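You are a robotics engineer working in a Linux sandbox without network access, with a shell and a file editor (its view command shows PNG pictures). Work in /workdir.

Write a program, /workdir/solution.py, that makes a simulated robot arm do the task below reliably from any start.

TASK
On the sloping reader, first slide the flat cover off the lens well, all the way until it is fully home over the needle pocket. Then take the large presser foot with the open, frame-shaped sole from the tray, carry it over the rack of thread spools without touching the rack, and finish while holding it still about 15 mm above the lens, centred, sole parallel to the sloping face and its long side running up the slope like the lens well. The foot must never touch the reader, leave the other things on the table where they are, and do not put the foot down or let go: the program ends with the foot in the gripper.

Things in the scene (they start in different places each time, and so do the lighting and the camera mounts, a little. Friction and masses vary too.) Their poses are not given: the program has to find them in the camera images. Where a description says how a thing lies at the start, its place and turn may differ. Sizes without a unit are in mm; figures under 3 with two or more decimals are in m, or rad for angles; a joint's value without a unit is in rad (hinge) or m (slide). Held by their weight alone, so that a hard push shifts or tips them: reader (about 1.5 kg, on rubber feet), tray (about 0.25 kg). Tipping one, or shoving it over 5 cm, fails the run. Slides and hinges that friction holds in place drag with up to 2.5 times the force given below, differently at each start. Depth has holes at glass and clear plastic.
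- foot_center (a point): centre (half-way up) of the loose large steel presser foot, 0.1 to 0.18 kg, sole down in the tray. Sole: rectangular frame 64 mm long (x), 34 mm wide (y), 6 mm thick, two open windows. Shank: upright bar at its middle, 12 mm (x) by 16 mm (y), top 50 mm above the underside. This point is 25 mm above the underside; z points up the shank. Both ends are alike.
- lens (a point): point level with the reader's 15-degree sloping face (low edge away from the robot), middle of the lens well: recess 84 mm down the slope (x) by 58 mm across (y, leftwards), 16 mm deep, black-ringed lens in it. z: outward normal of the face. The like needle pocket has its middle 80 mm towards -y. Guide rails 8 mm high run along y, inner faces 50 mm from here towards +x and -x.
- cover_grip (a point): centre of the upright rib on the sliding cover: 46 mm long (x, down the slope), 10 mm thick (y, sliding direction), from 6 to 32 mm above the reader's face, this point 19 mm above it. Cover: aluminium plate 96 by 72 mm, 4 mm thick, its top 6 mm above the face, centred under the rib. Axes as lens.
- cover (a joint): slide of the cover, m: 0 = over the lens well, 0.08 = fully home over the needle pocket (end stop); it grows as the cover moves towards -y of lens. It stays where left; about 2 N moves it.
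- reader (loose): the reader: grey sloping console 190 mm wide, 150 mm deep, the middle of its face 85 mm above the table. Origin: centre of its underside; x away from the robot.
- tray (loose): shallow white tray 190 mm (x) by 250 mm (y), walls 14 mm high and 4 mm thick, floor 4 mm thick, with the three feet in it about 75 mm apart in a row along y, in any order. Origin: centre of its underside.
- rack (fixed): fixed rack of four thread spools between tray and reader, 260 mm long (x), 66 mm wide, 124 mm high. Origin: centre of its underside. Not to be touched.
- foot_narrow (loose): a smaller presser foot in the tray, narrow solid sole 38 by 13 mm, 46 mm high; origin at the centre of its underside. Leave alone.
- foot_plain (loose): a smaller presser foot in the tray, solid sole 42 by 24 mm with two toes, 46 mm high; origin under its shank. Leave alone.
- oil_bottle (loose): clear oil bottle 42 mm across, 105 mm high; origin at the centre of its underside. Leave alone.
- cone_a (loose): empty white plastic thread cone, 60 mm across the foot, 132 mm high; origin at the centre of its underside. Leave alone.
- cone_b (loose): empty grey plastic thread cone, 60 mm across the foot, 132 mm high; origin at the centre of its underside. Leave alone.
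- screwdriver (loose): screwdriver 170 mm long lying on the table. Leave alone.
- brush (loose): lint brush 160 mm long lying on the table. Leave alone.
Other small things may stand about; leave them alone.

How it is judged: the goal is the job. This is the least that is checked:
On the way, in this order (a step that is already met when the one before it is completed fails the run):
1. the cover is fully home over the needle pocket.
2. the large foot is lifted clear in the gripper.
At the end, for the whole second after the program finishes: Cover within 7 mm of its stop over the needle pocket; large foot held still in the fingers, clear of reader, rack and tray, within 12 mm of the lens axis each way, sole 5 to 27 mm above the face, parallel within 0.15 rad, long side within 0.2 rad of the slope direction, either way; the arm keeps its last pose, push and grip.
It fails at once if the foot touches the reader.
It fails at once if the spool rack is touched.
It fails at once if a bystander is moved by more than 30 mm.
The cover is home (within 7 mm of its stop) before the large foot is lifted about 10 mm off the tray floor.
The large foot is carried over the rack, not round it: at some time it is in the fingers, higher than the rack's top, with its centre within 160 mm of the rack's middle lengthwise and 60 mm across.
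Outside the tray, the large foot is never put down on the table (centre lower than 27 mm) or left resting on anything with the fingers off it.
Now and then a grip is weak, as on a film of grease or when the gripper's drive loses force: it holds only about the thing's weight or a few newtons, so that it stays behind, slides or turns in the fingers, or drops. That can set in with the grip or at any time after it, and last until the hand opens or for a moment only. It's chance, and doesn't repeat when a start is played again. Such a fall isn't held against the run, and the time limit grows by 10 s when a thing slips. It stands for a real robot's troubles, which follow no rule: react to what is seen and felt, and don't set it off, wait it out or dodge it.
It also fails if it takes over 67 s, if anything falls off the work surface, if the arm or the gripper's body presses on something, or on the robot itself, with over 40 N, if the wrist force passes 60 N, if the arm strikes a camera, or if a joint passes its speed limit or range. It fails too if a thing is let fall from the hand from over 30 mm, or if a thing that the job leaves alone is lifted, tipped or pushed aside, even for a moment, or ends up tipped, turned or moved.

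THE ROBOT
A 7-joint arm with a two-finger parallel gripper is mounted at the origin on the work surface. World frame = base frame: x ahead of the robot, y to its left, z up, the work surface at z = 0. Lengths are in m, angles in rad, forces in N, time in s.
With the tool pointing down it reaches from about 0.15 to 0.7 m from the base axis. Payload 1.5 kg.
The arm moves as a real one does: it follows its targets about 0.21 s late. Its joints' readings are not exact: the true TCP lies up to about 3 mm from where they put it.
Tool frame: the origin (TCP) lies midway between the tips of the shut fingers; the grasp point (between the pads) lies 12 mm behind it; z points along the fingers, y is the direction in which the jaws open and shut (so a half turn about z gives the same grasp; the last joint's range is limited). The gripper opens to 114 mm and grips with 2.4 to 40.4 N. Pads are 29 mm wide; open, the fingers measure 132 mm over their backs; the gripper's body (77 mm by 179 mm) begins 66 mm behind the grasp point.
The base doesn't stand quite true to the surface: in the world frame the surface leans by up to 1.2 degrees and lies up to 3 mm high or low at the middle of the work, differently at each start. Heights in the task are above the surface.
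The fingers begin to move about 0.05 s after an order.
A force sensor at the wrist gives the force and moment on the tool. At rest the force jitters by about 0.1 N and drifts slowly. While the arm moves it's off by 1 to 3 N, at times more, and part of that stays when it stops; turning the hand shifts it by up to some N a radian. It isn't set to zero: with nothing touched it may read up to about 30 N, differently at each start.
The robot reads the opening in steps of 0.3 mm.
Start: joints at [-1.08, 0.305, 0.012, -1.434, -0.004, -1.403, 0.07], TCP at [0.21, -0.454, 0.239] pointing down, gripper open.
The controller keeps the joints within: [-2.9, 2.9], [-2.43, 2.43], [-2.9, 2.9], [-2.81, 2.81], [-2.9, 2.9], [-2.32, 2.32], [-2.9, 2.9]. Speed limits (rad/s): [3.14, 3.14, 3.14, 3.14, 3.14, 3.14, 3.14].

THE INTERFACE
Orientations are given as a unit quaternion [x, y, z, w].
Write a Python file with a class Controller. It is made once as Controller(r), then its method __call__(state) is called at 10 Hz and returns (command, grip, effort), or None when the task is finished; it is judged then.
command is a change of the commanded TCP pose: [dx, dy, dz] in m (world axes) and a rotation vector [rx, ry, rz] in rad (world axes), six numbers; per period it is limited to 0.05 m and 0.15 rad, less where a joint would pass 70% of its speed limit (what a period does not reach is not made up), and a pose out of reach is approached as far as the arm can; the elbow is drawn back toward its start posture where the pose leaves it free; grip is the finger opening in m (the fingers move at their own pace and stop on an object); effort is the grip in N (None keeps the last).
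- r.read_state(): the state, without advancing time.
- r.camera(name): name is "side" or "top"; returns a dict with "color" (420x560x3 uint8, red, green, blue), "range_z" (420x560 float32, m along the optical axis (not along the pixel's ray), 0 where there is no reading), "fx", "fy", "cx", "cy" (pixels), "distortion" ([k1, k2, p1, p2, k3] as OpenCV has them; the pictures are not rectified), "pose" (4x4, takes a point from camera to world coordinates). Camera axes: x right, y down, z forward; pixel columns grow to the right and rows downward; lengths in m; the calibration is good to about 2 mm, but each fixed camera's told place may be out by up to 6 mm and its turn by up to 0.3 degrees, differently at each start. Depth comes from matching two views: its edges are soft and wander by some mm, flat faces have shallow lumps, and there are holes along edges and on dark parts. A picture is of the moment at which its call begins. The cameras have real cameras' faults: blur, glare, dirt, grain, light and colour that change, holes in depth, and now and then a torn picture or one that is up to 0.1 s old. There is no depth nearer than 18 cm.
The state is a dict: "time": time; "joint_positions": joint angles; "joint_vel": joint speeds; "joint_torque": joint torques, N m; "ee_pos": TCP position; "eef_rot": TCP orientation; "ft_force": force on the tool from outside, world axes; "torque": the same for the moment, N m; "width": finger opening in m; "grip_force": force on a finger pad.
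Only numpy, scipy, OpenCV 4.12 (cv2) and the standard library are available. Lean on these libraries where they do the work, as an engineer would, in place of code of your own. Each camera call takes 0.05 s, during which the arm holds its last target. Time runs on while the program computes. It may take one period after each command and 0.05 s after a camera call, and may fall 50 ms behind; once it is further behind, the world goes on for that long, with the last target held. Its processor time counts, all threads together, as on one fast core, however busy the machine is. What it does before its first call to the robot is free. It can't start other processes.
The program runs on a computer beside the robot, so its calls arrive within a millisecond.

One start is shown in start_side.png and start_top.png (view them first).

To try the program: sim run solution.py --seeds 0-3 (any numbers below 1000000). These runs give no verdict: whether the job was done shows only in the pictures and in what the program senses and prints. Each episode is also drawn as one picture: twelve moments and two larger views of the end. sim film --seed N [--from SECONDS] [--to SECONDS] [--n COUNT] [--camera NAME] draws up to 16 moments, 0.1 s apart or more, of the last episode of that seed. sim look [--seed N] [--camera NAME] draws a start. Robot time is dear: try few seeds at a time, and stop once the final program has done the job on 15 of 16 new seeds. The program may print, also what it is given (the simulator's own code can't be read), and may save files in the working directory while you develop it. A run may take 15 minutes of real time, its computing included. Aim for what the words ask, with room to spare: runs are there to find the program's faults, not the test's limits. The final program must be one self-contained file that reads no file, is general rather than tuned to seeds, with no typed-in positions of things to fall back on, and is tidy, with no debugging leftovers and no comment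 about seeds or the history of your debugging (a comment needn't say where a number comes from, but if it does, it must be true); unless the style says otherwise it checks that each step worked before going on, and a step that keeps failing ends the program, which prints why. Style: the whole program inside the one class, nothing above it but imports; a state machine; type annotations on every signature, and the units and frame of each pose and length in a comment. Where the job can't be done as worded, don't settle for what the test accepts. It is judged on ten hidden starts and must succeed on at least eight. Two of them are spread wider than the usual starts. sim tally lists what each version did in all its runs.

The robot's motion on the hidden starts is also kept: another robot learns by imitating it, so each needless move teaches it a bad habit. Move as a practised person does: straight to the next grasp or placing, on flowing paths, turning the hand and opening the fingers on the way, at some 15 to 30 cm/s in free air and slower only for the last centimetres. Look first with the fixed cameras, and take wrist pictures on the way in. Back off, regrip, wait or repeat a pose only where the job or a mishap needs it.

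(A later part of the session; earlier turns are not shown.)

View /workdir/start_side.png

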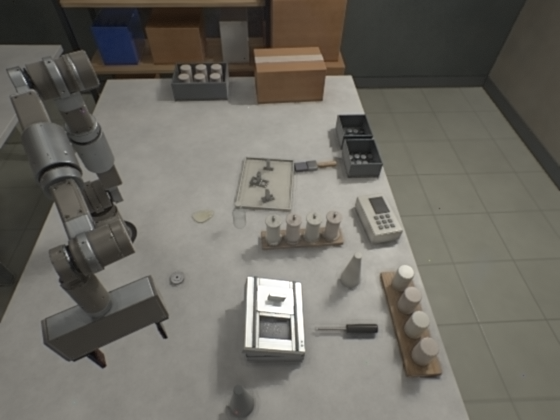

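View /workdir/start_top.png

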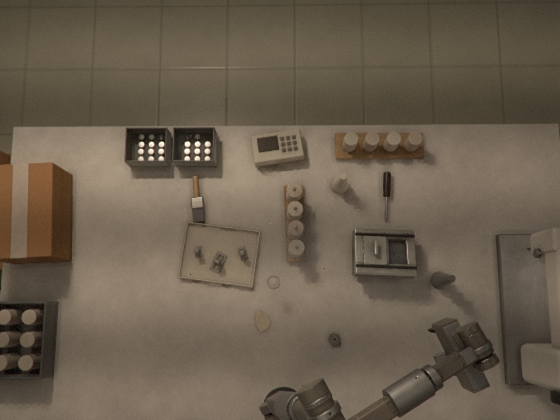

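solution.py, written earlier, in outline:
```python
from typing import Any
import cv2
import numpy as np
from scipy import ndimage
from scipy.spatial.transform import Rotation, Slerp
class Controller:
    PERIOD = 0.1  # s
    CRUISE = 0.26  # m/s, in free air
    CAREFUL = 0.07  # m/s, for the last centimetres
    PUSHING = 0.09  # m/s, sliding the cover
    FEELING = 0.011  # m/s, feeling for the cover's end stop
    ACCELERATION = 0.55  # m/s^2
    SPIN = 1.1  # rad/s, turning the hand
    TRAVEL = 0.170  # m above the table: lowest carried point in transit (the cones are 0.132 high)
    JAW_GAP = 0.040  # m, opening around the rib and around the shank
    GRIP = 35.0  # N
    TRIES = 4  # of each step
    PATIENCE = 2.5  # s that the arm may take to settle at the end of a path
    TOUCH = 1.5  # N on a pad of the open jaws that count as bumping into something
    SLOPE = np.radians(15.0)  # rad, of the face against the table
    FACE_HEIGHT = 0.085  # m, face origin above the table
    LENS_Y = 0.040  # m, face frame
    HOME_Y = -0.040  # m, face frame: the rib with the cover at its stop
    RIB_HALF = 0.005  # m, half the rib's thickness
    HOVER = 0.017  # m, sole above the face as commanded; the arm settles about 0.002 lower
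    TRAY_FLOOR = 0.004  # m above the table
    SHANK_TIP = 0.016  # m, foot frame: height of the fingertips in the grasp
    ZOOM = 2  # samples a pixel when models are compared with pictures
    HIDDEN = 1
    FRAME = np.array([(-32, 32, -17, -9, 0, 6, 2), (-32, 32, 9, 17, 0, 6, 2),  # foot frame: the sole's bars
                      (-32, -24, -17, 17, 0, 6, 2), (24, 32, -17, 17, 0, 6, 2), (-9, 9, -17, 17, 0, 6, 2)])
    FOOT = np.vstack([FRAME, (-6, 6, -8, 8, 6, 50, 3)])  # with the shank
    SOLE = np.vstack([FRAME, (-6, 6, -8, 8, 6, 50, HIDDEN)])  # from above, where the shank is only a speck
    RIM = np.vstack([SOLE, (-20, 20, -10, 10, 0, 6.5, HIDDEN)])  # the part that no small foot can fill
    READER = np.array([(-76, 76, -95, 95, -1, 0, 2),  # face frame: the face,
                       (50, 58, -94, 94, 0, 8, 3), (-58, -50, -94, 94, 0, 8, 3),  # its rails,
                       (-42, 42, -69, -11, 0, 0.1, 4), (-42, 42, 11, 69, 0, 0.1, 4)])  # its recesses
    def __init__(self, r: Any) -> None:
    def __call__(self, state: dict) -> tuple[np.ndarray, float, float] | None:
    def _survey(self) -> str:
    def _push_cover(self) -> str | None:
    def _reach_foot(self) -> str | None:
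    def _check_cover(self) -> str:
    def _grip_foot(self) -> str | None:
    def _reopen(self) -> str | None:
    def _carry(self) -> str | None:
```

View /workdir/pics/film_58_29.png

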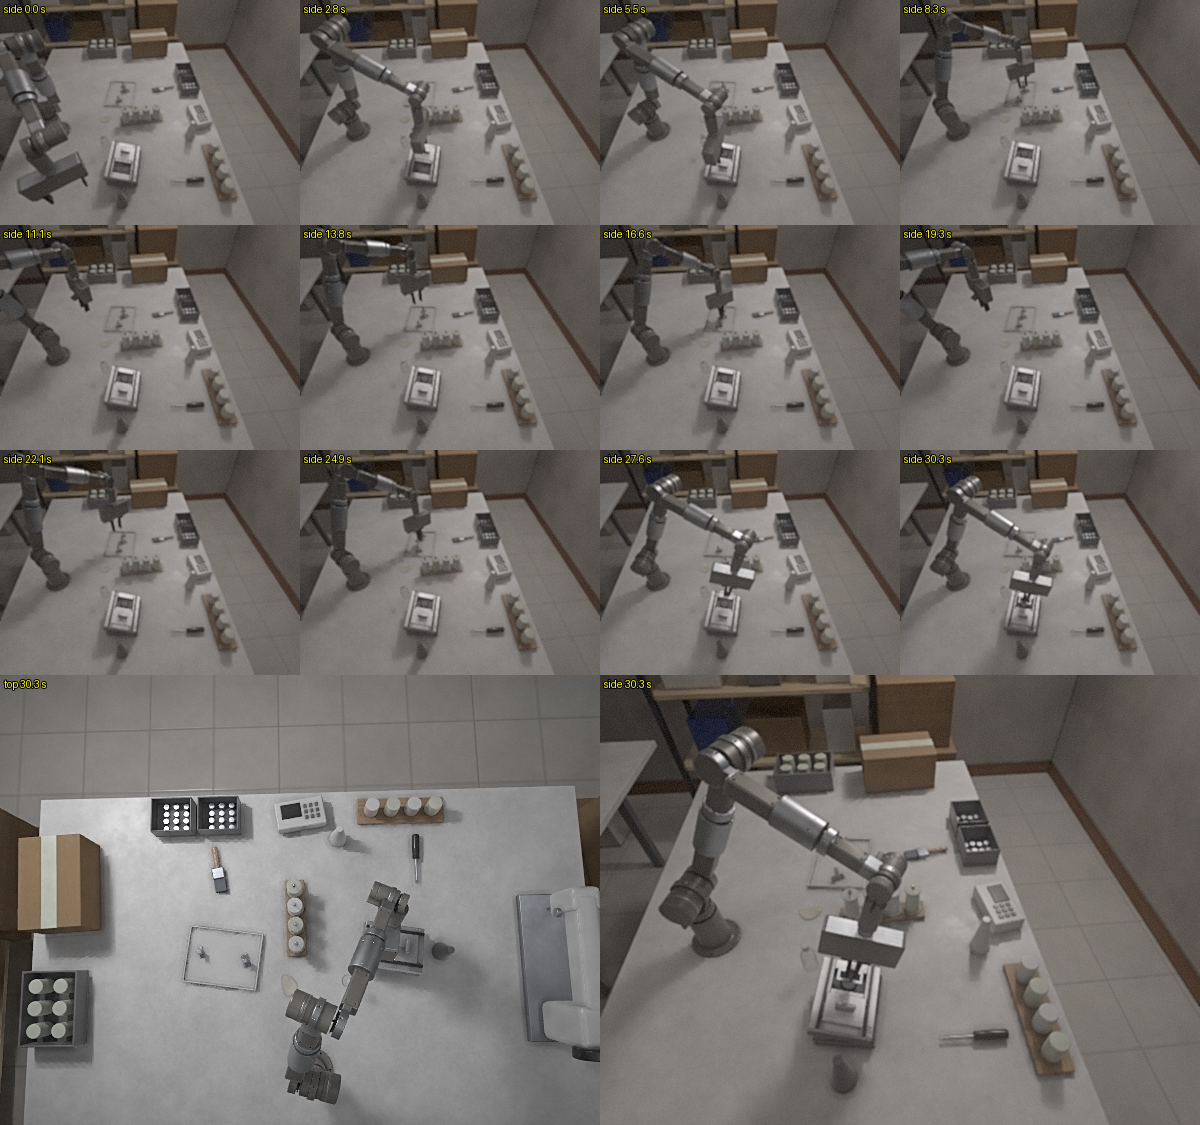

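```bash
cd /workdir && cat dev/v6.py; cat dev/offline.py; python3 dev/v6.py 29; grep -A6 'seed 29' dev/last.log
```

View /workdir/pics/a.png

```text
from m import *
rows=[]
for s in map(int,sys.argv[1:]):
    L=pickle.load(open('logs/r%03d.pkl'%s,'rb'));V=L['vars'];sv=[x for x in L['shots'] if x[0]=='survey'];row=[]
    for k in(0,7):
        for n,sl in(('side',slice(0,3)),('top',slice(3,7))):
            c=avg([dict(x[3],range_z=x[3]['range_z'].astype(np.float32)) for x in sv[k:k+7][sl]]);c['pose']=V['mount'][n]@c['pose']
            lo=proj(c,V['origin'][:3,3]+[0,-.05,0])-45;im=cv2.warpAffine(c['color'][...,::-1].copy(),np.array([[.25,0,lo[0]],[0,.25,lo[1]]]),(360,360),flags=cv2.INTER_CUBIC|cv2.WARP_INVERSE_MAP)
            im=np.clip(im/np.median(im)*140,0,255).astype(np.uint8);F=V['foot' if k else 'origin']
            for q in [(x,y,.003) for x in(-.032,.032) for y in(-.017,.017)]:cv2.circle(im,tuple(((proj(c,F[:3,3]+F[:3,:3]@q)-lo)*4).round().astype(int)),2,(0,0,255),-1)
            row.append(im)
    row.append(cv2.resize(c['color'][100:,100:420,::-1].astype(np.uint8),(360,360)));rows.append(np.hstack(row))
cv2.imwrite('pics/a.png',np.vstack(rows))
import sys,pickle,time,numpy as np
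sys.path.insert(0,'.')
from solution import Controller
np.set_printoptions(precision=0,suppress=True,linewidth=200)
class R:
    def __init__(s,d):s.d=d;s.i={'top':0,'side':0}
    def camera(s,n):s.i[n]+=1;return s.d[n][(s.i[n]-1)%len(s.d[n])]
for s in range(16):
    d=pickle.load(open(f'data/s{s:03d}.pkl','rb'));c=Controller(R(d));t=time.process_time();c(d['state']);g=c.dbg
    c.trail=[c._pose(c.face[:3,3],c._upright(c._yaw(c.face)))];G=c._choose_grasp()
    print(s,c.state,'%.2fs'%(time.process_time()-t),'face',c.face[:2,3]*1e3,round(c.rib_y*1e3),'foot',c.foot[:2,3]*1e3,round(np.degrees(c._yaw(c.foot))),'grasp',round(np.degrees(c._yaw(G))),'rack',c.rack*1e3,'tall %.0f'%(1e3*np.linalg.norm(c.tall[:,:2]-c.foot[:2,3],axis=1).min()),g['feet'])
seed 29: ran (30.34 s, 1.59 s of it while the program computed)
  peaks (forces smoothed over 0.04 s; joint_speed as a share of its limit): {'wrist_N': 10.03, 'joint_speed': 0.36}
  printed:
    Trying again: a finger bumped into something on its way to the shank.
    Trying again: the foot slipped out of the fingers.
    KeyError('refit')
    LOG 12592_444236636 done 28.9
--
seed 29 drawn, picture: /workdir/pics/film_58_29.png
seed 30 drawn, picture: /workdir/pics/film_58_30.png
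seed 31 drawn, picture: /workdir/pics/film_58_31.png
seed 32 drawn, picture: /workdir/pics/film_58_32.png
seed 33 drawn, picture: /workdir/pics/film_58_33.png
seed 34 drawn, picture: /workdir/pics/film_58_34.png
seed 35 drawn, picture: /workdir/pics/film_58_35.png
```

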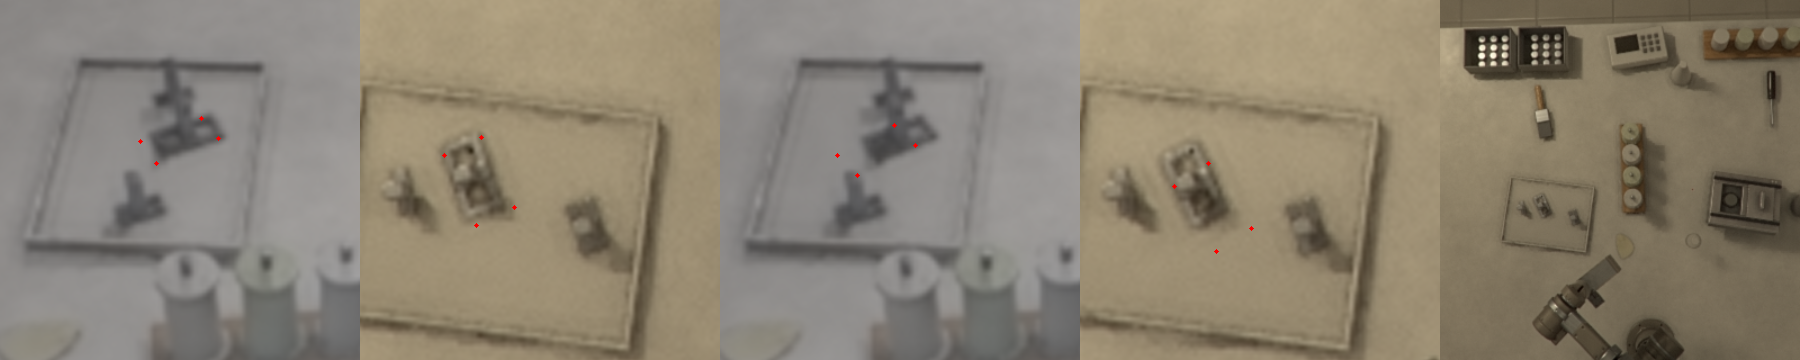

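```bash
cd /workdir && cat dev/m.py; cat > dev/r29.py <<'E'
import sys,pickle,numpy as np,cv2
sys.path.insert(0,'.')
from solution import Controller
np.set_printoptions(precision=1,suppress=True,linewidth=200)
s=int(sys.argv[1])
L=pickle.load(open('logs/r%03d.pkl'%s,'rb'));sv=[x for x in L['shots'] if x[0]=='survey']
class R:
    i=0
    def camera(s,n):
        x=sv[s.i];s.i+=1;assert x[1]==n
        return dict(x[3],range_z=x[3]['range_z'].astype(np.float32))
class C(Controller):
    def _align(s,looks,pose,turns,reach,small=True):
        o=Controller._align(s,looks,pose,turns,reach,small)
        print('  align guess',pose[:2,3]*1e3,'->',[(p[:2,3]*1e3,round(np.degrees(s._yaw(p)))) for p in o]); return o
    def _housing_error(s,v):
        e=Controller._housing_error(s,v);print('  housing',e*1e3);return e
    def _find_feet(s,top,side):
        s.vs=(top,side);return Controller._find_feet(s,top,side)
c=C(R());rows=[]
for k in range(len(sv)//7):
    c.state='survey';c(sv[7*k][2]);print(k,c.foot[:3,3]*1e3,c.dbg['feet'],c.mount['top'][:3,3]*1e3,c.mount['side'][:3,3]*1e3)
    row=[]
    for v in c.vs:
        lo=c._project(v,c.origin[:3,3])[0]-25;Z=8
        im=cv2.warpAffine(np.exp(v['shade']),np.array([[1/Z,0,lo[0]],[0,1/Z,lo[1]]]),(400,400),flags=cv2.INTER_CUBIC|cv2.WARP_INVERSE_MAP)
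        im=cv2.cvtColor(np.clip(im/np.median(im)*150,0,255).astype(np.uint8),cv2.COLOR_GRAY2BGR)
        for q in [(x,y,.006) for x in(-.032,.032) for y in(-.017,.017)]+[(0,0,.05)]:
            cv2.circle(im,tuple(((c._project(v,c._out(c.foot,q))[0]-lo)*Z).round().astype(int)),3,(0,0,255),-1)
        row.append(im)
    rows.append(np.vstack(row))
cv2.imwrite('pics/a.png',np.hstack(rows))
E
python3 dev/r29.py 29
```

View /workdir/pics/a.png

```text
import sys,time; sys.path.insert(0,'dev')
from util import *
from scipy.spatial.transform import Rotation as Ro
from scipy import ndimage as ni
cv2.setNumThreads(1)
def pose(p,R=np.eye(3)):
    T=np.eye(4);T[:3,:3]=R;T[:3,3]=p;return T
def level(c):
    P=cloud(c);k,_=plane(P);n=np.r_[-k[:2],1];n/=np.linalg.norm(n)
    R=Ro.align_vectors([[0,0,1]],[n])[0].as_matrix()
    o=np.array([.45,0,k@[.45,0,1]]);T=np.eye(4);T[:3,:3]=R;T[:3,3]=[.45,0,0]-R@o
    c=dict(c);c['pose']=T@c['pose'];return c
def prep(c):
    c=dict(c);c['g']=np.log(c['color'].mean(2)+8).astype(np.float32)
    K=np.array([[c['fx'],0,c['cx']],[0,c['fy'],c['cy']],[0,0,1]])
    uv=np.stack(np.meshgrid(np.arange(560),np.arange(420)),-1).reshape(-1,1,2).astype(np.float32)
    n=cv2.undistortPoints(uv,K,np.array(c['distortion'])).reshape(420,560,2)
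    c['rays']=np.dstack([n,np.ones((420,560),np.float32)]);return c
def crop(a,lo,n,S):
    M=np.array([[1/S,0,lo[0]],[0,1/S,lo[1]]])
    return cv2.warpAffine(a,M,(int(n[0]),int(n[1])),flags=cv2.INTER_LINEAR|cv2.WARP_INVERSE_MAP,borderMode=cv2.BORDER_REPLICATE)
def match(c,boxes,T,reach,S=2,margin=3,blur=.9,dbg=False,halo=False,hp=0):
    B=np.array(boxes,float);lo3=B[:,0:6:2]/1e3;hi3=B[:,1:6:2]/1e3
    cs=np.stack(np.meshgrid(*zip(lo3.min(0),hi3.max(0))),-1).reshape(-1,3)
    uv=proj(c,cs@T[:3,:3].T+T[:3,3]);lo=uv.min(0)-margin-1;n=np.ceil((uv.max(0)+margin+1-lo)*S).astype(int)
    L=np.linalg.inv(T)@c['pose'];inv=1/(L[:3,:3].astype(np.float32)@crop(c['rays'],lo,n,S).reshape(-1,3).T)
    dep=np.full(inv.shape[1],9,np.float32);lab=np.zeros(inv.shape[1],np.int16)
    for a,b,k in zip(lo3,hi3,B[:,6]):
        t0=(a-L[:3,3]).astype(np.float32)[:,None]*inv;t1=(b-L[:3,3]).astype(np.float32)[:,None]*inv
        nr=np.minimum(t0,t1);tn=nr.max(0);hit=(tn<np.maximum(t0,t1).min(0))&(tn<dep)
        dep[hit]=tn[hit];lab[hit]=1+3*k+nr[:,hit].argmax(0)
    lab=lab.reshape(n[1],n[0]);sil=(lab>0).astype(np.uint8)
    W=cv2.distanceTransform(1-sil,cv2.DIST_L2,3)<=margin*S
    cnt=np.bincount(lab.ravel())
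    bs=[np.ones(lab.shape,np.float32)]+[cv2.GaussianBlur((lab==k).astype(np.float32),(0,0),blur*S) for k in range(1,len(cnt)) if cnt[k]>4*S*S]
    if halo: bs.append(cv2.GaussianBlur(sil.astype(np.float32),(0,0),2.5*S))
    if hp: bs=bs[:1]+[b-cv2.GaussianBlur(b,(0,0),hp*S,borderType=cv2.BORDER_CONSTANT) for b in bs[1:]]
    A=np.array([b[W] for b in bs]).T;Q=np.linalg.qr(A)[0]
    r=int(reach*S);g=c['g'] if not hp else c.setdefault(('hp',hp),None)
    if g is None: g=c[('hp',hp)]=c['g']-cv2.GaussianBlur(c['g'],(0,0),hp)
    I=crop(g,lo-r/S,n+2*r,S);I=I-I.mean()
    t=np.zeros(lab.shape,np.float32);e=[]
    for q in Q.T:
        t[W]=q;e.append(cv2.matchTemplate(I,t,cv2.TM_CCORR)**2)
    tot=cv2.matchTemplate(I*I,W.astype(np.float32),cv2.TM_CCORR)-e[0]
    sc=sum(e[1:])/(tot+W.sum()*.02**2)
    j,i=np.unravel_index(sc.argmax(),sc.shape)
    def sub(v,i): return 0 if i in(0,len(v)-1) else .5*(v[i-1]-v[i+1])/(v[i-1]-2*v[i]+v[i+1]-1e-12)
    sh=(np.array([i+sub(sc[j],i),j+sub(sc[:,i],j)])-r)/S
    p=T[:3,3];J=(proj(c,p+np.eye(3)[:2]*.001)-proj(c,p)).T/.001
    T2=T.copy();T2[:2,3]+=np.linalg.solve(J,sh)
    if dbg:
        Ic=I[j:j+n[1],i:i+n[0]];F=Ic.copy();F[W]=Q@(Q.T@Ic[W]);return sc.max(),T2,np.hstack([Ic,F])
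    return sc.max(),T2
def turn(T,a):
    T=T.copy();T[:3,:3]=Ro.from_euler('z',a,degrees=True).as_matrix()@T[:3,:3];return T
def fit(c,boxes,T,angles,reach,**k):
    rs=[match(c,boxes,turn(T,a),reach,**k) for a in angles];v=[r[0] for r in rs];i=int(np.argmax(v))
    d=0 if i in(0,len(v)-1) else .5*(v[i-1]-v[i+1])/(v[i-1]-2*v[i]+v[i+1])*(angles[1]-angles[0])
    return match(c,boxes,turn(rs[i][1],d),2,**k)
def coarse(c):
    P=cloud(c);m=(P[...,2]>.055)&(P[...,2]<.135)&(P[...,0]>.2)&(P[...,0]<.7)&(abs(P[...,1])<.55)
    m=ni.binary_opening(m,iterations=2);l,n=ni.label(m);b=np.argmax(np.bincount(l.ravel())[1:])+1
    Q=P[l==b];(x,y),(w,h),a=cv2.minAreaRect(Q[:,:2].astype(np.float32));a=(a+45)%90-45
    return pose([x,y,.085],Ro.from_euler('ZY',[a,15],degrees=True).as_matrix())
def readerm(s,rw=8,py=-40,hx=77,rl=95):
    return [(-hx,hx,-95,py-29,-16,0,0),(-hx,hx,py+29,py+51,-16,0,0),(-hx,hx,py+109,95,-16,0,0),(-hx,-42,-95,95,-16,0,0),(42,hx,-95,95,-16,0,0),
      (-50,50,-80,80,-18,-15.9,1),(50,50+rw,-rl,rl,0,8,2),(-50-rw,-50,-rl,rl,0,8,2),(-48,48,py+44-s,py+116-s,2,6,3),(-23,23,py+75-s,py+85-s,6,32,4)]
def footm(b=6,e=6,m=8):
    return [(-32,32,-17,-17+b,0,6,0),(-32,32,17-b,17,0,6,0),(-32,-32+e,-17,17,0,6,0),(32-e,32,-17,17,0,6,0),(-m,m,-17,17,0,6,0),(-6,6,-8,8,6,50,1)]
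def show(ims,k,name,f=2,cols=4):
    h=max(i.shape[0] for i in ims);w=max(i.shape[1] for i in ims)
    o=[np.pad(np.clip(128+i*k,0,255),((0,h-i.shape[0]),(0,w-i.shape[1]))) for i in ims]
    cv2.imwrite(name,cv2.resize(np.vstack([np.hstack(o[i:i+cols]) for i in range(0,len(o),cols)]).astype(np.uint8),None,fx=f,fy=f))
yaw=lambda T:np.degrees(np.arctan2(-T[0,1],T[1,1]))

def bumps(c):
    P=cloud(c);z=P[...,2].astype(np.float32);ok=np.isfinite(z).astype(np.float32);z0=np.nan_to_num(z)
    f=lambda s:cv2.GaussianBlur(z0,(0,0),s)/np.maximum(cv2.GaussianBlur(ok,(0,0),s),1e-3)
    zs=f(1.3);ring=cv2.morphologyEx(zs,cv2.MORPH_OPEN,np.ones((13,13)))
    m=(zs==cv2.dilate(zs,np.ones((13,13))))&(zs-ring>.012)&(zs<.06)&(abs(ring)<.015)
    out=[]
    for v,u in zip(*np.nonzero(m)):
        d=c['pose'][:3,:3]@c['rays'][v,u];o=c['pose'][:3,3];p=o+d*(.035-o[2])/d[2]
        if .2<p[0]<.7 and abs(p[1])<.6: out.append((p,(zs-ring)[v,u]))
    return out
def grads(c,sig=.5):
    g=cv2.GaussianBlur(c['g'],(0,0),sig) if sig else c['g']
    c['grad']=np.dstack([cv2.Scharr(g,-1,1,0),cv2.Scharr(g,-1,0,1)])/32
def escore(c,segs,T,shifts,n=5,mode='geo',cap=.15):
    # segs (E,2,3) mm ; shifts (K,3) world m
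    S=np.array(segs,float)/1e3@T[:3,:3].T+T[:3,3]
    f=(np.arange(n)+.5)/n;P=S[:,:1]+(S[:,1:]-S[:,:1])*f[:,None]
    uv=proj(c,P);t=uv[:,-1]-uv[:,0];t/=np.linalg.norm(t,axis=1,keepdims=True)
    d=proj(c,T[:3,3]+shifts)-proj(c,T[:3,3])
    m=(uv.reshape(1,-1,2)+d[:,None]).astype(np.float32)
    G=cv2.remap(c['grad'],m,None,cv2.INTER_LINEAR).reshape(len(shifts),len(S),n,2)
    gn=G[...,1]*t[:,0,None]-G[...,0]*t[:,1,None];gt=G[...,0]*t[:,0,None]+G[...,1]*t[:,1,None]
    e=np.maximum(np.abs(gn.mean(2))-.5*np.abs(gt).mean(2),0)
    return (np.sqrt(e).mean(1))**2 if mode=='sqrt' else np.exp(np.log(e+.005).mean(1))-.005
def grid(r,s):
    a=np.arange(-r,r+s/2,s)/1e3;g=np.stack(np.meshgrid(a,a,[0]),-1).reshape(-1,3);return g
def efit(c,segs,T,angs,sh,**k):
    v=np.array([escore(c,segs,turn(T,a),sh,**k) for a in angs]);i,j=np.unravel_index(v.argmax(),v.shape)
    T=turn(T,angs[i]);T[:3,3]+=sh[j];return v.max(),T
def outline(x,y,z):
    o=[]
    for sx in(1,-1):
        o.append([(sx*x,-y+2,z),(sx*x,y-2,z)])
        for sy in(1,-1): o.append([(sx*6,sy*y,z),(sx*(x-2),sy*y,z)])
    return o
def match2(c,boxes,T,reach,S=2,margin=3,blur=.7,ao=1.5,mask=1.5,dbg=False,floor=.02,grad=True,sides=True):
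    B=np.array(boxes,float);lo3=B[:,0:6:2]/1e3;hi3=B[:,1:6:2]/1e3
    cs=np.stack(np.meshgrid(*zip(lo3.min(0),hi3.max(0))),-1).reshape(-1,3)
    uv=proj(c,cs@T[:3,:3].T+T[:3,3]);lo=uv.min(0)-margin-1;n=np.ceil((uv.max(0)+margin+1-lo)*S).astype(int)
    L=np.linalg.inv(T)@c['pose'];inv=1/(L[:3,:3].astype(np.float32)@crop(c['rays'],lo,n,S).reshape(-1,3).T)
    dep=np.full(inv.shape[1],9,np.float32);lab=np.zeros(inv.shape[1],np.int16)
    for a,b,k in zip(lo3,hi3,B[:,6]):
        t0=(a-L[:3,3]).astype(np.float32)[:,None]*inv;t1=(b-L[:3,3]).astype(np.float32)[:,None]*inv
        nr=np.minimum(t0,t1);tn=nr.max(0);hit=(tn<np.maximum(t0,t1).min(0))&(tn<dep)
        dep[hit]=tn[hit];lab[hit]=1+3*k+(nr[:,hit].argmax(0) if sides else 0)
    lab=lab.reshape(n[1],n[0]);sil=(lab>0).astype(np.uint8)
    W=cv2.distanceTransform(1-sil,cv2.DIST_L2,3)<=margin*S
    if mask: W&=cv2.distanceTransform((lab<4).astype(np.uint8),cv2.DIST_L2,3)>mask*S
    cnt=np.bincount(lab[W])
    G=lambda a,s:cv2.GaussianBlur(a.astype(np.float32),(0,0),s*S)
    bs=[np.ones(lab.shape,np.float32)]+[G(lab==k,blur) for k in range(1,len(cnt)) if cnt[k]>4*S*S]
    if ao: bs.append(G(G(sil,ao)*(1-sil),blur))
    A=np.array([b[W] for b in bs]).T;Q=np.linalg.qr(A)[0]
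    r=int(reach*S);I=crop(c['g'],lo-r/S,n+2*r,S);I=I-I.mean()
    t=np.zeros(lab.shape,np.float32);e=[]
    for q in Q.T:
        t[W]=q;e.append(cv2.matchTemplate(I,t,cv2.TM_CCORR)**2)
    tot=cv2.matchTemplate(I*I,W.astype(np.float32),cv2.TM_CCORR)-e[0]
    sc=sum(e[1:])/(tot+W.sum()*floor**2)
    j,i=np.unravel_index(sc.argmax(),sc.shape)
    def sub(v,i): return 0 if i in(0,len(v)-1) else .5*(v[i-1]-v[i+1])/(v[i-1]-2*v[i]+v[i+1]-1e-12)
    sh=(np.array([i+sub(sc[j],i),j+sub(sc[:,i],j)])-r)/S
    p=T[:3,3];J=(proj(c,p+np.eye(3)[:2]*.001)-proj(c,p)).T/.001
    T2=T.copy();T2[:2,3]+=np.linalg.solve(J,sh)
    if dbg:
        Ic=I[j:j+n[1],i:i+n[0]];F=Ic.copy();F[W]=Q@(Q.T@Ic[W]);return sc.max(),T2,np.hstack([Ic,F])
    return sc.max(),T2
def fit2(c,boxes,T,angles,reach,**k):
    rs=[match2(c,boxes,turn(T,a),reach,**k) for a in angles];v=[r[0] for r in rs];i=int(np.argmax(v))
    d=0 if i in(0,len(v)-1) else .5*(v[i-1]-v[i+1])/(v[i-1]-2*v[i]+v[i+1])*(angles[1]-angles[0])
    return match2(c,boxes,turn(rs[i][1],d),.7,**k)
  housing [ 0.2  1.5 -1.4]
  align guess [ 387.4 -275.7] -> [(array([ 391.9, -269.6]), -10)]
  align guess [ 387.4 -275.7] -> [(array([ 393.7, -270.2]), -10)]
  align guess [398.6 311.2] -> [(array([394.5, 302.7]), 25), (array([402.3, 304.8]), 25)]
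  align guess [383.6 369.6] -> [(array([378.3, 355.6]), 27), (array([386.4, 361.7]), 27)]
  align guess [348.5 210.6] -> [(array([352.3, 207.9]), 17), (array([354.9, 215.7]), 17)]
0 [394.5 302.7  -0.3] [0.085, 0.032, 0.009] [-2.  -0.8  6.3] [-0.2 -1.5  1. ]
  align guess [ 384.9 -275.5] -> [(array([ 391.8, -269.6]), -10)]
  align guess [ 384.9 -275.5] -> [(array([ 391.7, -271.1]), -10)]
  align guess [395.3 307.9] -> [(array([388. , 302.4]), 30), (array([389.5, 305.8]), 30)]
  align guess [386.8 369.6] -> [(array([376.2, 354.6]), 30), (array([383. , 375.7]), 30)]
  align guess [351.8 213.8] -> [(array([352.6, 207.5]), 23), (array([353. , 216.5]), 23)]
1 [388.  302.4  -0.3] [0.096] [-2.  -0.8  6.3] [-0.2 -1.5  1. ]
  align guess [ 385.2 -275.6] -> [(array([ 391.8, -269.8]), -10)]
  align guess [ 385.2 -275.6] -> [(array([ 391.7, -271.2]), -10)]
  align guess [383.6 369.6] -> [(array([376.3, 355. ]), 28), (array([378.7, 377. ]), 28)]
  align guess [382.2 298.1] -> [(array([372.9, 292.5]), 33), (array([380.1, 298.2]), 33)]
  align guess [351.7 210.6] -> [(array([352.8, 207.9]), 24), (array([350.7, 215.9]), 24)]
2 [372.9 292.5  -0.1] [0.098] [-2.  -0.8  6.3] [-0.2 -1.5  1. ]
```

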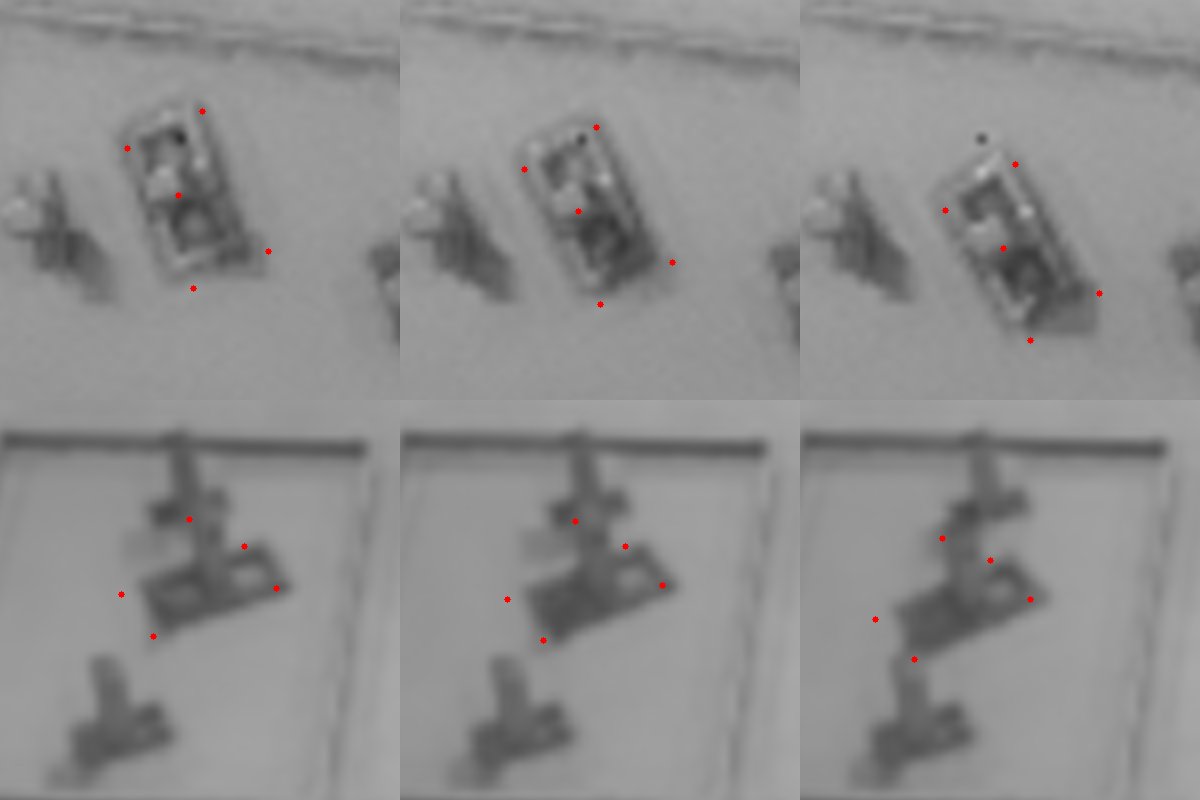

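```bash
cd /workdir && ls logs | tr '\n' ' '; cat > dev/all.py <<'E'
import sys,pickle,glob,numpy as np,cv2,os
sys.path.insert(0,'.')
from solution import Controller
np.set_printoptions(precision=1,suppress=True,linewidth=200,floatmode='fixed',sign=' ')
def starts(seeds=range(200)):
    for s in seeds:
        if os.path.exists(f'data/s{s:03d}.pkl'):
            d=pickle.load(open(f'data/s{s:03d}.pkl','rb'));yield s,d['state'],{n:d[n] for n in('side','top')}
        elif os.path.exists(f'logs/r{s:03d}.pkl'):
            L=pickle.load(open(f'logs/r{s:03d}.pkl','rb'));sv=L['shots'][:7]
            yield s,sv[0][2],{n:[dict(x[3],range_z=x[3]['range_z'].astype(np.float32)) for x in sv if x[1]==n] for n in('side','top')}
class R:
    def __init__(s,d):s.d=d;s.i={'top':0,'side':0}
    def camera(s,n):s.i[n]+=1;return s.d[n][(s.i[n]-1)%len(s.d[n])]
class C(Controller):
    def _align(s,looks,pose,turns,reach,small=True):
        o=Controller._align(s,looks,pose,turns,reach,small)
        if small:s.__dict__.setdefault('al',[]).append((pose,o))
        return o
    def _find_feet(s,top,side):
        s.vs=(top,side);return Controller._find_feet(s,top,side)
def tile(c,v,poses,Z=5,n=36):
    lo=c._project(v,c._out(poses[0],[0,0,.012]))[0]-n/2
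    im=cv2.warpAffine(np.exp(v['shade']),np.array([[1/Z,0,lo[0]],[0,1/Z,lo[1]]]),(n*Z,n*Z),flags=cv2.INTER_CUBIC|cv2.WARP_INVERSE_MAP)
    im=cv2.cvtColor(np.clip((im/np.median(im)-1)*220+170,0,255).astype(np.uint8),cv2.COLOR_GRAY2BGR)
    for F,col in zip(poses,[(0,0,255),(0,170,0)]):
        for q in [(x,y,.004) for x in(-.032,.032) for y in(-.017,.017)]+[(0,0,.05)]:
            cv2.circle(im,tuple(((c._project(v,c._out(F,q))[0]-lo)*Z).round().astype(int)),2,col,-1)
    return im
if __name__=='__main__':
    T=[];D=[]
    for s,st,d in starts():
        c=C(R(d));c(st)
        g,(a,b)=min(c.al,key=lambda x:np.linalg.norm(x[1][0][:3,3]-c.foot[:3,3]))
        top,side=c.vs
        P=c._into(c.table,side['points'].reshape(-1,3));f=c._into(c.table,a[:3,3]);m=(P[:,2]>.028)&(P[:,2]<.06)&(np.linalg.norm(P[:,:2]-f[:2],axis=1)<.025)
        dd=np.median(P[m,:2],0)-f[:2]
        D.append(np.r_[(b-a)[:2,3],(g-a)[:2,3],dd]*1e3)
        print(s,'yaw %4.0f'%np.degrees(c._yaw(a)),'side-top,guess-top,sidedepth-top',D[-1],'R2 %.2f %.2f'%(c._match(top,c.SOLE,a,1)[0],c._match(side,c.FOOT,b,1)[0]),m.sum())
        t=np.vstack([tile(c,top,[a,b]),tile(c,side,[a,b])]);cv2.putText(t,str(s),(2,14),0,.5,(255,0,0));T.append(t)
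    print(np.mean(D,0),np.std(D,0))
    T+=[T[0]*0]*(-len(T)%9);cv2.imwrite('pics/a.png',np.vstack([np.hstack(T[i:i+9]) for i in range(0,len(T),9)]))
E
python3 dev/all.py
```

View /workdir/pics/a.png

```text
r000.pkl r001.pkl r002.pkl r003.pkl r004.pkl r005.pkl r006.pkl r007.pkl r008.pkl r009.pkl r011.pkl r012.pkl r013.pkl r014.pkl r015.pkl r016.pkl r017.pkl r018.pkl r019.pkl r020.pkl r021.pkl r022.pkl r023.pkl r024.pkl r025.pkl r026.pkl r027.pkl r028.pkl r029.pkl r030.pkl r031.pkl r032.pkl r033.pkl r034.pkl r035.pkl 0 yaw  -23 side-top,guess-top,sidedepth-top [-2.0 -8.2 -6.2  5.2 -1.3  4.5] R2 0.49 0.62 20
1 yaw  -11 side-top,guess-top,sidedepth-top [ 0.9 -3.7 -0.4  1.7 -0.0  4.3] R2 0.70 0.85 25
2 yaw  -10 side-top,guess-top,sidedepth-top [-1.0 -5.1  1.5  4.6 -2.1  3.5] R2 0.48 0.64 22
3 yaw    1 side-top,guess-top,sidedepth-top [ 1.5 -1.5  4.3 11.9  1.9  8.4] R2 0.67 0.79 17
4 yaw  -88 side-top,guess-top,sidedepth-top [-4.6  0.5 -0.9  3.3 -2.7  6.6] R2 0.82 0.83 17
5 yaw  -14 side-top,guess-top,sidedepth-top [-2.9 -4.9 -5.3  2.7 -5.8  6.3] R2 0.52 0.74 19
6 yaw  -14 side-top,guess-top,sidedepth-top [ 1.6 -0.3 -2.5  1.1 -1.6  2.7] R2 0.70 0.80 21
7 yaw   40 side-top,guess-top,sidedepth-top [ 2.9  2.9  2.2 -1.7  2.2  4.0] R2 0.65 0.74 33
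8 yaw  -25 side-top,guess-top,sidedepth-top [-0.2  0.7  1.5  1.8 -0.4  8.5] R2 0.59 0.73 17
9 yaw  -55 side-top,guess-top,sidedepth-top [ -5.1 -10.7  -0.2   8.1  -5.1   8.8] R2 0.53 0.78 20
10 yaw   -1 side-top,guess-top,sidedepth-top [ 0.5 -1.7 -3.5  6.4 -0.7  6.6] R2 0.78 0.75 17
11 yaw   11 side-top,guess-top,sidedepth-top [-0.9 -3.4 -1.6  0.6  3.9  5.6] R2 0.67 0.78 18
12 yaw  -20 side-top,guess-top,sidedepth-top [-5.7  0.1  0.7  4.3 -5.5  7.1] R2 0.56 0.82 16
13 yaw   -3 side-top,guess-top,sidedepth-top [-2.2 -4.6  3.5 -4.4 -0.2  4.7] R2 0.42 0.58 24
14 yaw  -19 side-top,guess-top,sidedepth-top [ 2.8 -4.3  6.9  2.7  2.3  2.1] R2 0.70 0.87 26
15 yaw   -3 side-top,guess-top,sidedepth-top [ 1.5 -2.1  1.1 -0.9  2.3  6.4] R2 0.53 0.76 15
16 yaw   -6 side-top,guess-top,sidedepth-top [-2.0 -2.5  6.4  1.1 -4.1  6.7] R2 0.72 0.69 14
17 yaw -100 side-top,guess-top,sidedepth-top [-1.5  5.9 -0.3  6.3 -3.9  7.9] R2 0.71 0.84 22
18 yaw   22 side-top,guess-top,sidedepth-top [-2.1  2.3 -1.8  6.1 -2.0  6.7] R2 0.77 0.78 21
19 yaw   -7 side-top,guess-top,sidedepth-top [ 2.3 -2.7  1.5 -0.2  3.1  3.6] R2 0.75 0.78 19
20 yaw  -12 side-top,guess-top,sidedepth-top [-1.3 -3.8 -3.9  2.7 -2.1  2.0] R2 0.76 0.40 30
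21 yaw   -1 side-top,guess-top,sidedepth-top [-0.7 -1.2  8.1 -1.4  1.6 10.7] R2 0.59 0.81 17
22 yaw   12 side-top,guess-top,sidedepth-top [-3.3 -4.6  4.8  1.3 -5.1  2.6] R2 0.58 0.67 24
23 yaw  -21 side-top,guess-top,sidedepth-top [-1.2 -6.5  3.7  1.1 -0.6  3.8] R2 0.65 0.74 26
24 yaw   15 side-top,guess-top,sidedepth-top [  0.3   7.0   3.1   4.3   3.3  11.1] R2 0.45 0.69 22
25 yaw  -16 side-top,guess-top,sidedepth-top [ 7.7 -2.7  1.7 -3.4  7.1  8.0] R2 0.61 0.82 18
26 yaw  -18 side-top,guess-top,sidedepth-top [-6.1 -1.4  0.1  1.1 -3.6  6.9] R2 0.78 0.75 24
27 yaw   18 side-top,guess-top,sidedepth-top [ 4.3 -6.2  3.7 -1.6  0.9 -3.4] R2 0.58 0.58 28
28 yaw   -1 side-top,guess-top,sidedepth-top [ 7.8 -4.0  8.0  5.1  8.8 12.8] R2 0.46 0.74 7
29 yaw   25 side-top,guess-top,sidedepth-top [  7.8   2.1   4.2   8.5   5.9  11.1] R2 0.54 0.57 13
30 yaw   31 side-top,guess-top,sidedepth-top [-0.3 -7.8  3.6 -3.6  0.6  1.8] R2 0.44 0.75 22
31 yaw  -29 side-top,guess-top,sidedepth-top [-3.2  4.8  1.3  0.9 -4.7  6.9] R2 0.78 0.61 24
32 yaw   21 side-top,guess-top,sidedepth-top [-1.7 -3.5 -0.4  2.7 -0.3  3.8] R2 0.48 0.75 19
33 yaw  -27 side-top,guess-top,sidedepth-top [-2.2 -7.3 -0.2  1.6 -2.1 -1.3] R2 0.72 0.69 28
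34 yaw   11 side-top,guess-top,sidedepth-top [ 5.4 -6.5  0.3 -0.7  6.6 -0.0] R2 0.65 0.86 24
35 yaw  -80 side-top,guess-top,sidedepth-top [ 0.4 -4.2 -3.1  3.4 -2.5  8.9] R2 0.80 0.78 17
[-0.1 -2.5  1.2  2.3 -0.2  5.6] [ 3.5  3.9  3.4  3.5  3.7  3.5]
```

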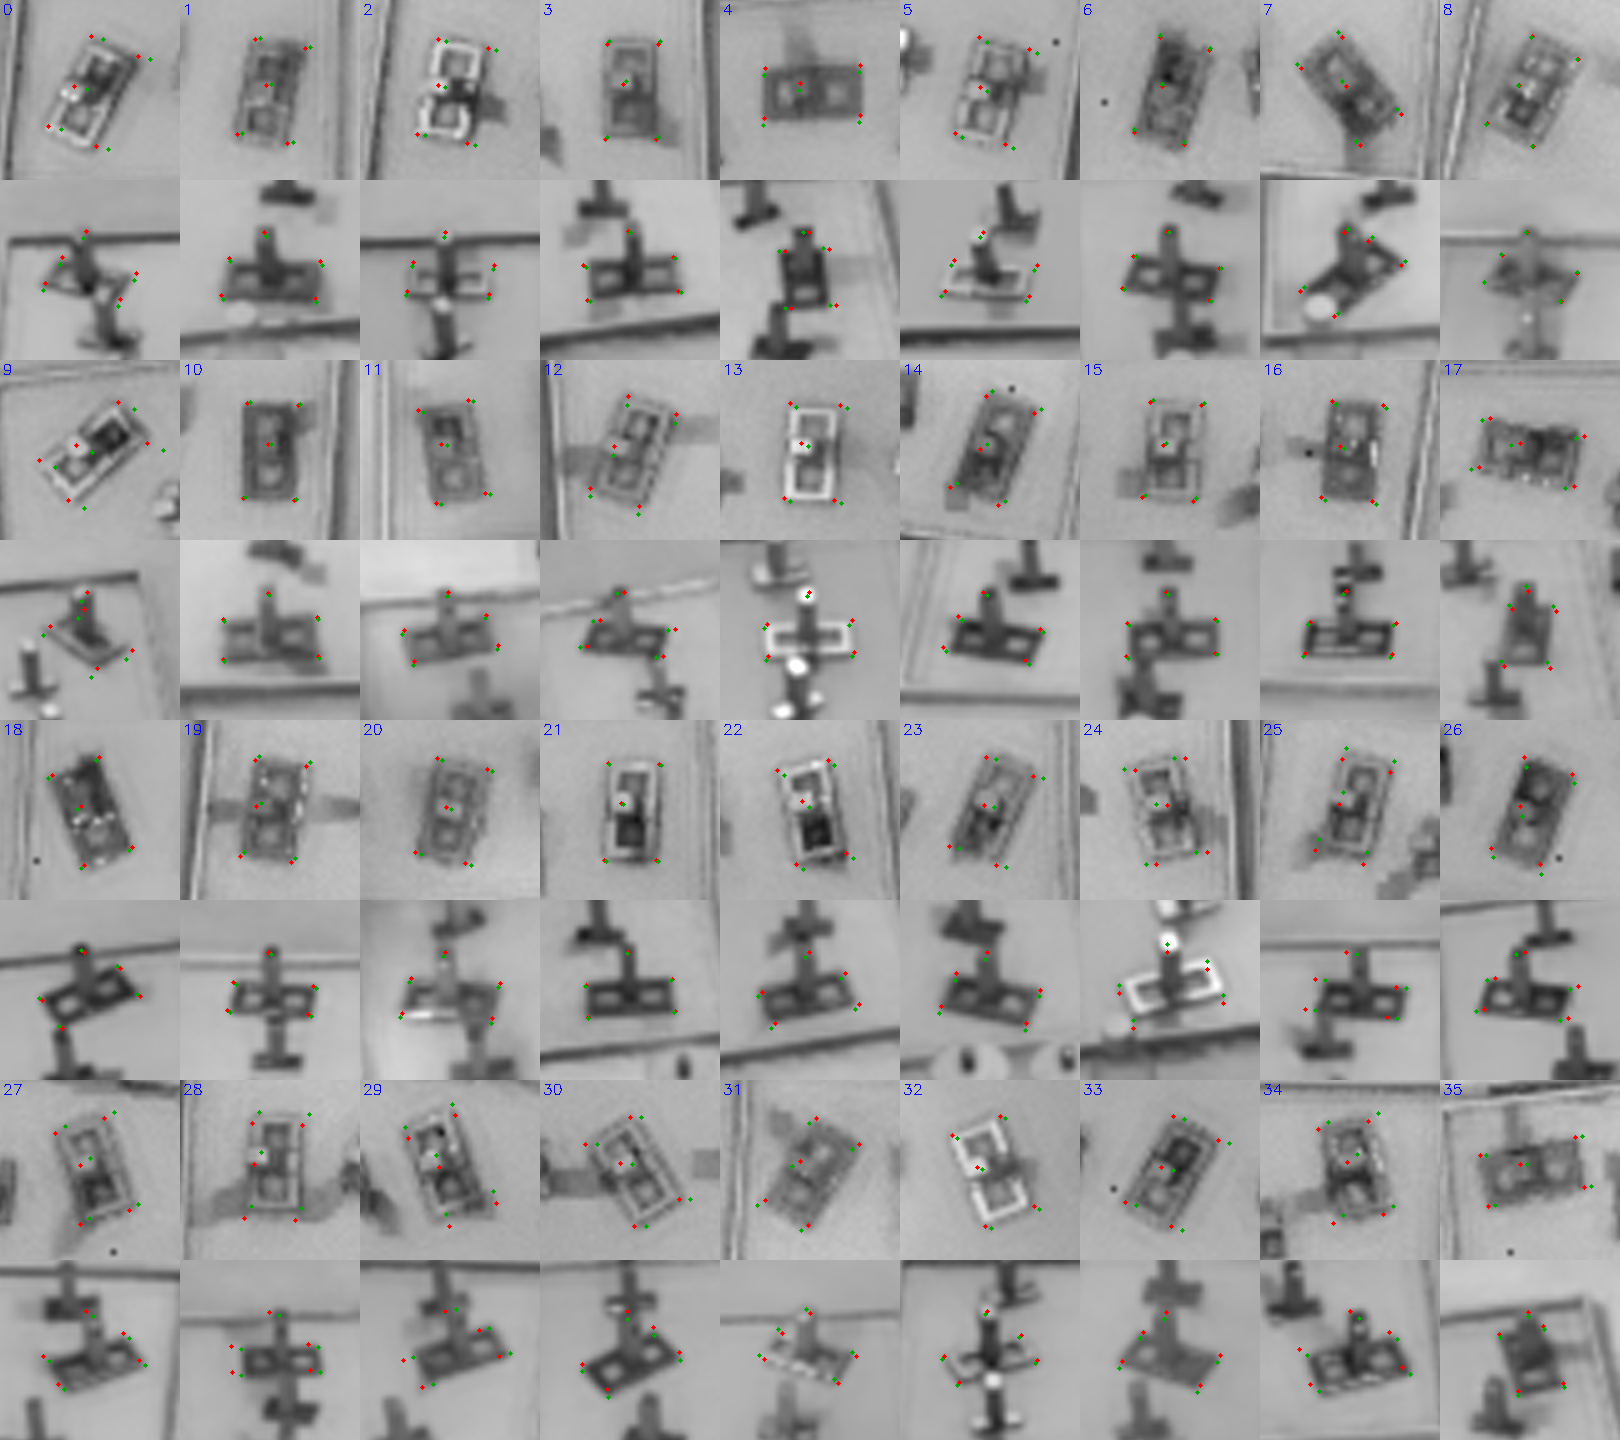

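```bash
cd /workdir && cat > dev/reg.py <<'E'
sys_path=__import__('sys').path.insert(0,'dev')
from all import *
X=[]
for s,st,d in starts(range(3,36)):
    if not os.path.exists(f'logs/r{s:03d}.pkl') or s in(16,17,18,19,29,7):continue
    L=pickle.load(open(f'logs/r{s:03d}.pkl','rb'));V=L['vars']
    raw=V.get('dbg',{}).get('raw')
    if not raw or 'grasp' not in V: continue
    c=C(R(d));c(st);g,(a,b)=min(c.al,key=lambda x:np.linalg.norm(x[1][0][:3,3]-c.foot[:3,3]))
    T=[t for t in L['ticks'] if t[0]=='carry'][0][1];from scipy.spatial.transform import Rotation as Ro
    G=c._pose(T['ee_pos'],Ro.from_quat(T['eef_rot']).as_matrix());E=V['tool'];F=V['face']
    def pred(p):
        return (F[:3,:3].T@E[:3,:3]@[c._into(G,p[:3,3])[0]-V['held'][0,3],0,0])[1]*1e3
    x=np.median([r[0] for r in raw[-4:]]);y=np.median([r[1] for r in raw[-4:]])
    X.append((pred(a),pred(b),y));print(s,np.array(X[-1]),'x',x,'yaw %.0f'%np.degrees(c._yaw(a)))
X=np.array(X)
for w in(0,.3,.5,.7,1):
    e=X[:,2]-(1-w)*X[:,0]-w*X[:,1];print(w,'mean %.1f sd %.1f max %.1f'%(e.mean(),e.std(),abs(e).max()))
E
python3 dev/reg.py
```

```text
8 [-0.1  0.5  0.5] x -3.0 yaw -25
12 [ 0.7 -1.1 -1.0] x -5.0 yaw -20
13 [ 0.8 -4.0 -2.0] x -6.5 yaw -3
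14 [ 0.1 -3.1  7.5] x 2.5 yaw -19
15 [ 0.1 -2.0 -5.5] x -1.5 yaw -3
20 [-0.1 -4.0 -1.0] x 0.0 yaw -12
21 [ 0.0 -1.2  1.0] x -4.0 yaw -1
22 [ 0.5 -3.3  3.0] x -2.0 yaw 12
23 [-0.3 -6.7  4.5] x -3.0 yaw -21
24 [-0.0  6.7  7.0] x 0.0 yaw 15
25 [-0.0 -0.4  7.0] x 5.0 yaw -16
26 [ 0.5 -2.7  0.5] x -3.0 yaw -18
27 [-0.1 -7.4 -5.0] x -1.0 yaw 18
28 [-0.0 -3.9 -2.0] x -0.5 yaw -1
30 [ 0.1 -6.5 -8.0] x -2.5 yaw 31
31 [-0.0  2.6  0.0] x -1.5 yaw -29
32 [ 0.0 -2.7 -3.0] x -3.0 yaw 21
33 [-0.6 -8.0 -2.0] x -2.0 yaw -27
34 [-0.0 -7.4 -6.0] x -5.0 yaw 11
35 [ 0.0  0.4 -6.0] x -3.5 yaw -80
0 mean -0.6 sd 4.4 max 8.1
0.3 mean 0.2 sd 4.1 max 8.4
0.5 mean 0.8 sd 4.0 max 9.0
0.7 mean 1.3 sd 4.1 max 9.6
1 mean 2.2 sd 4.3 max 11.2
```

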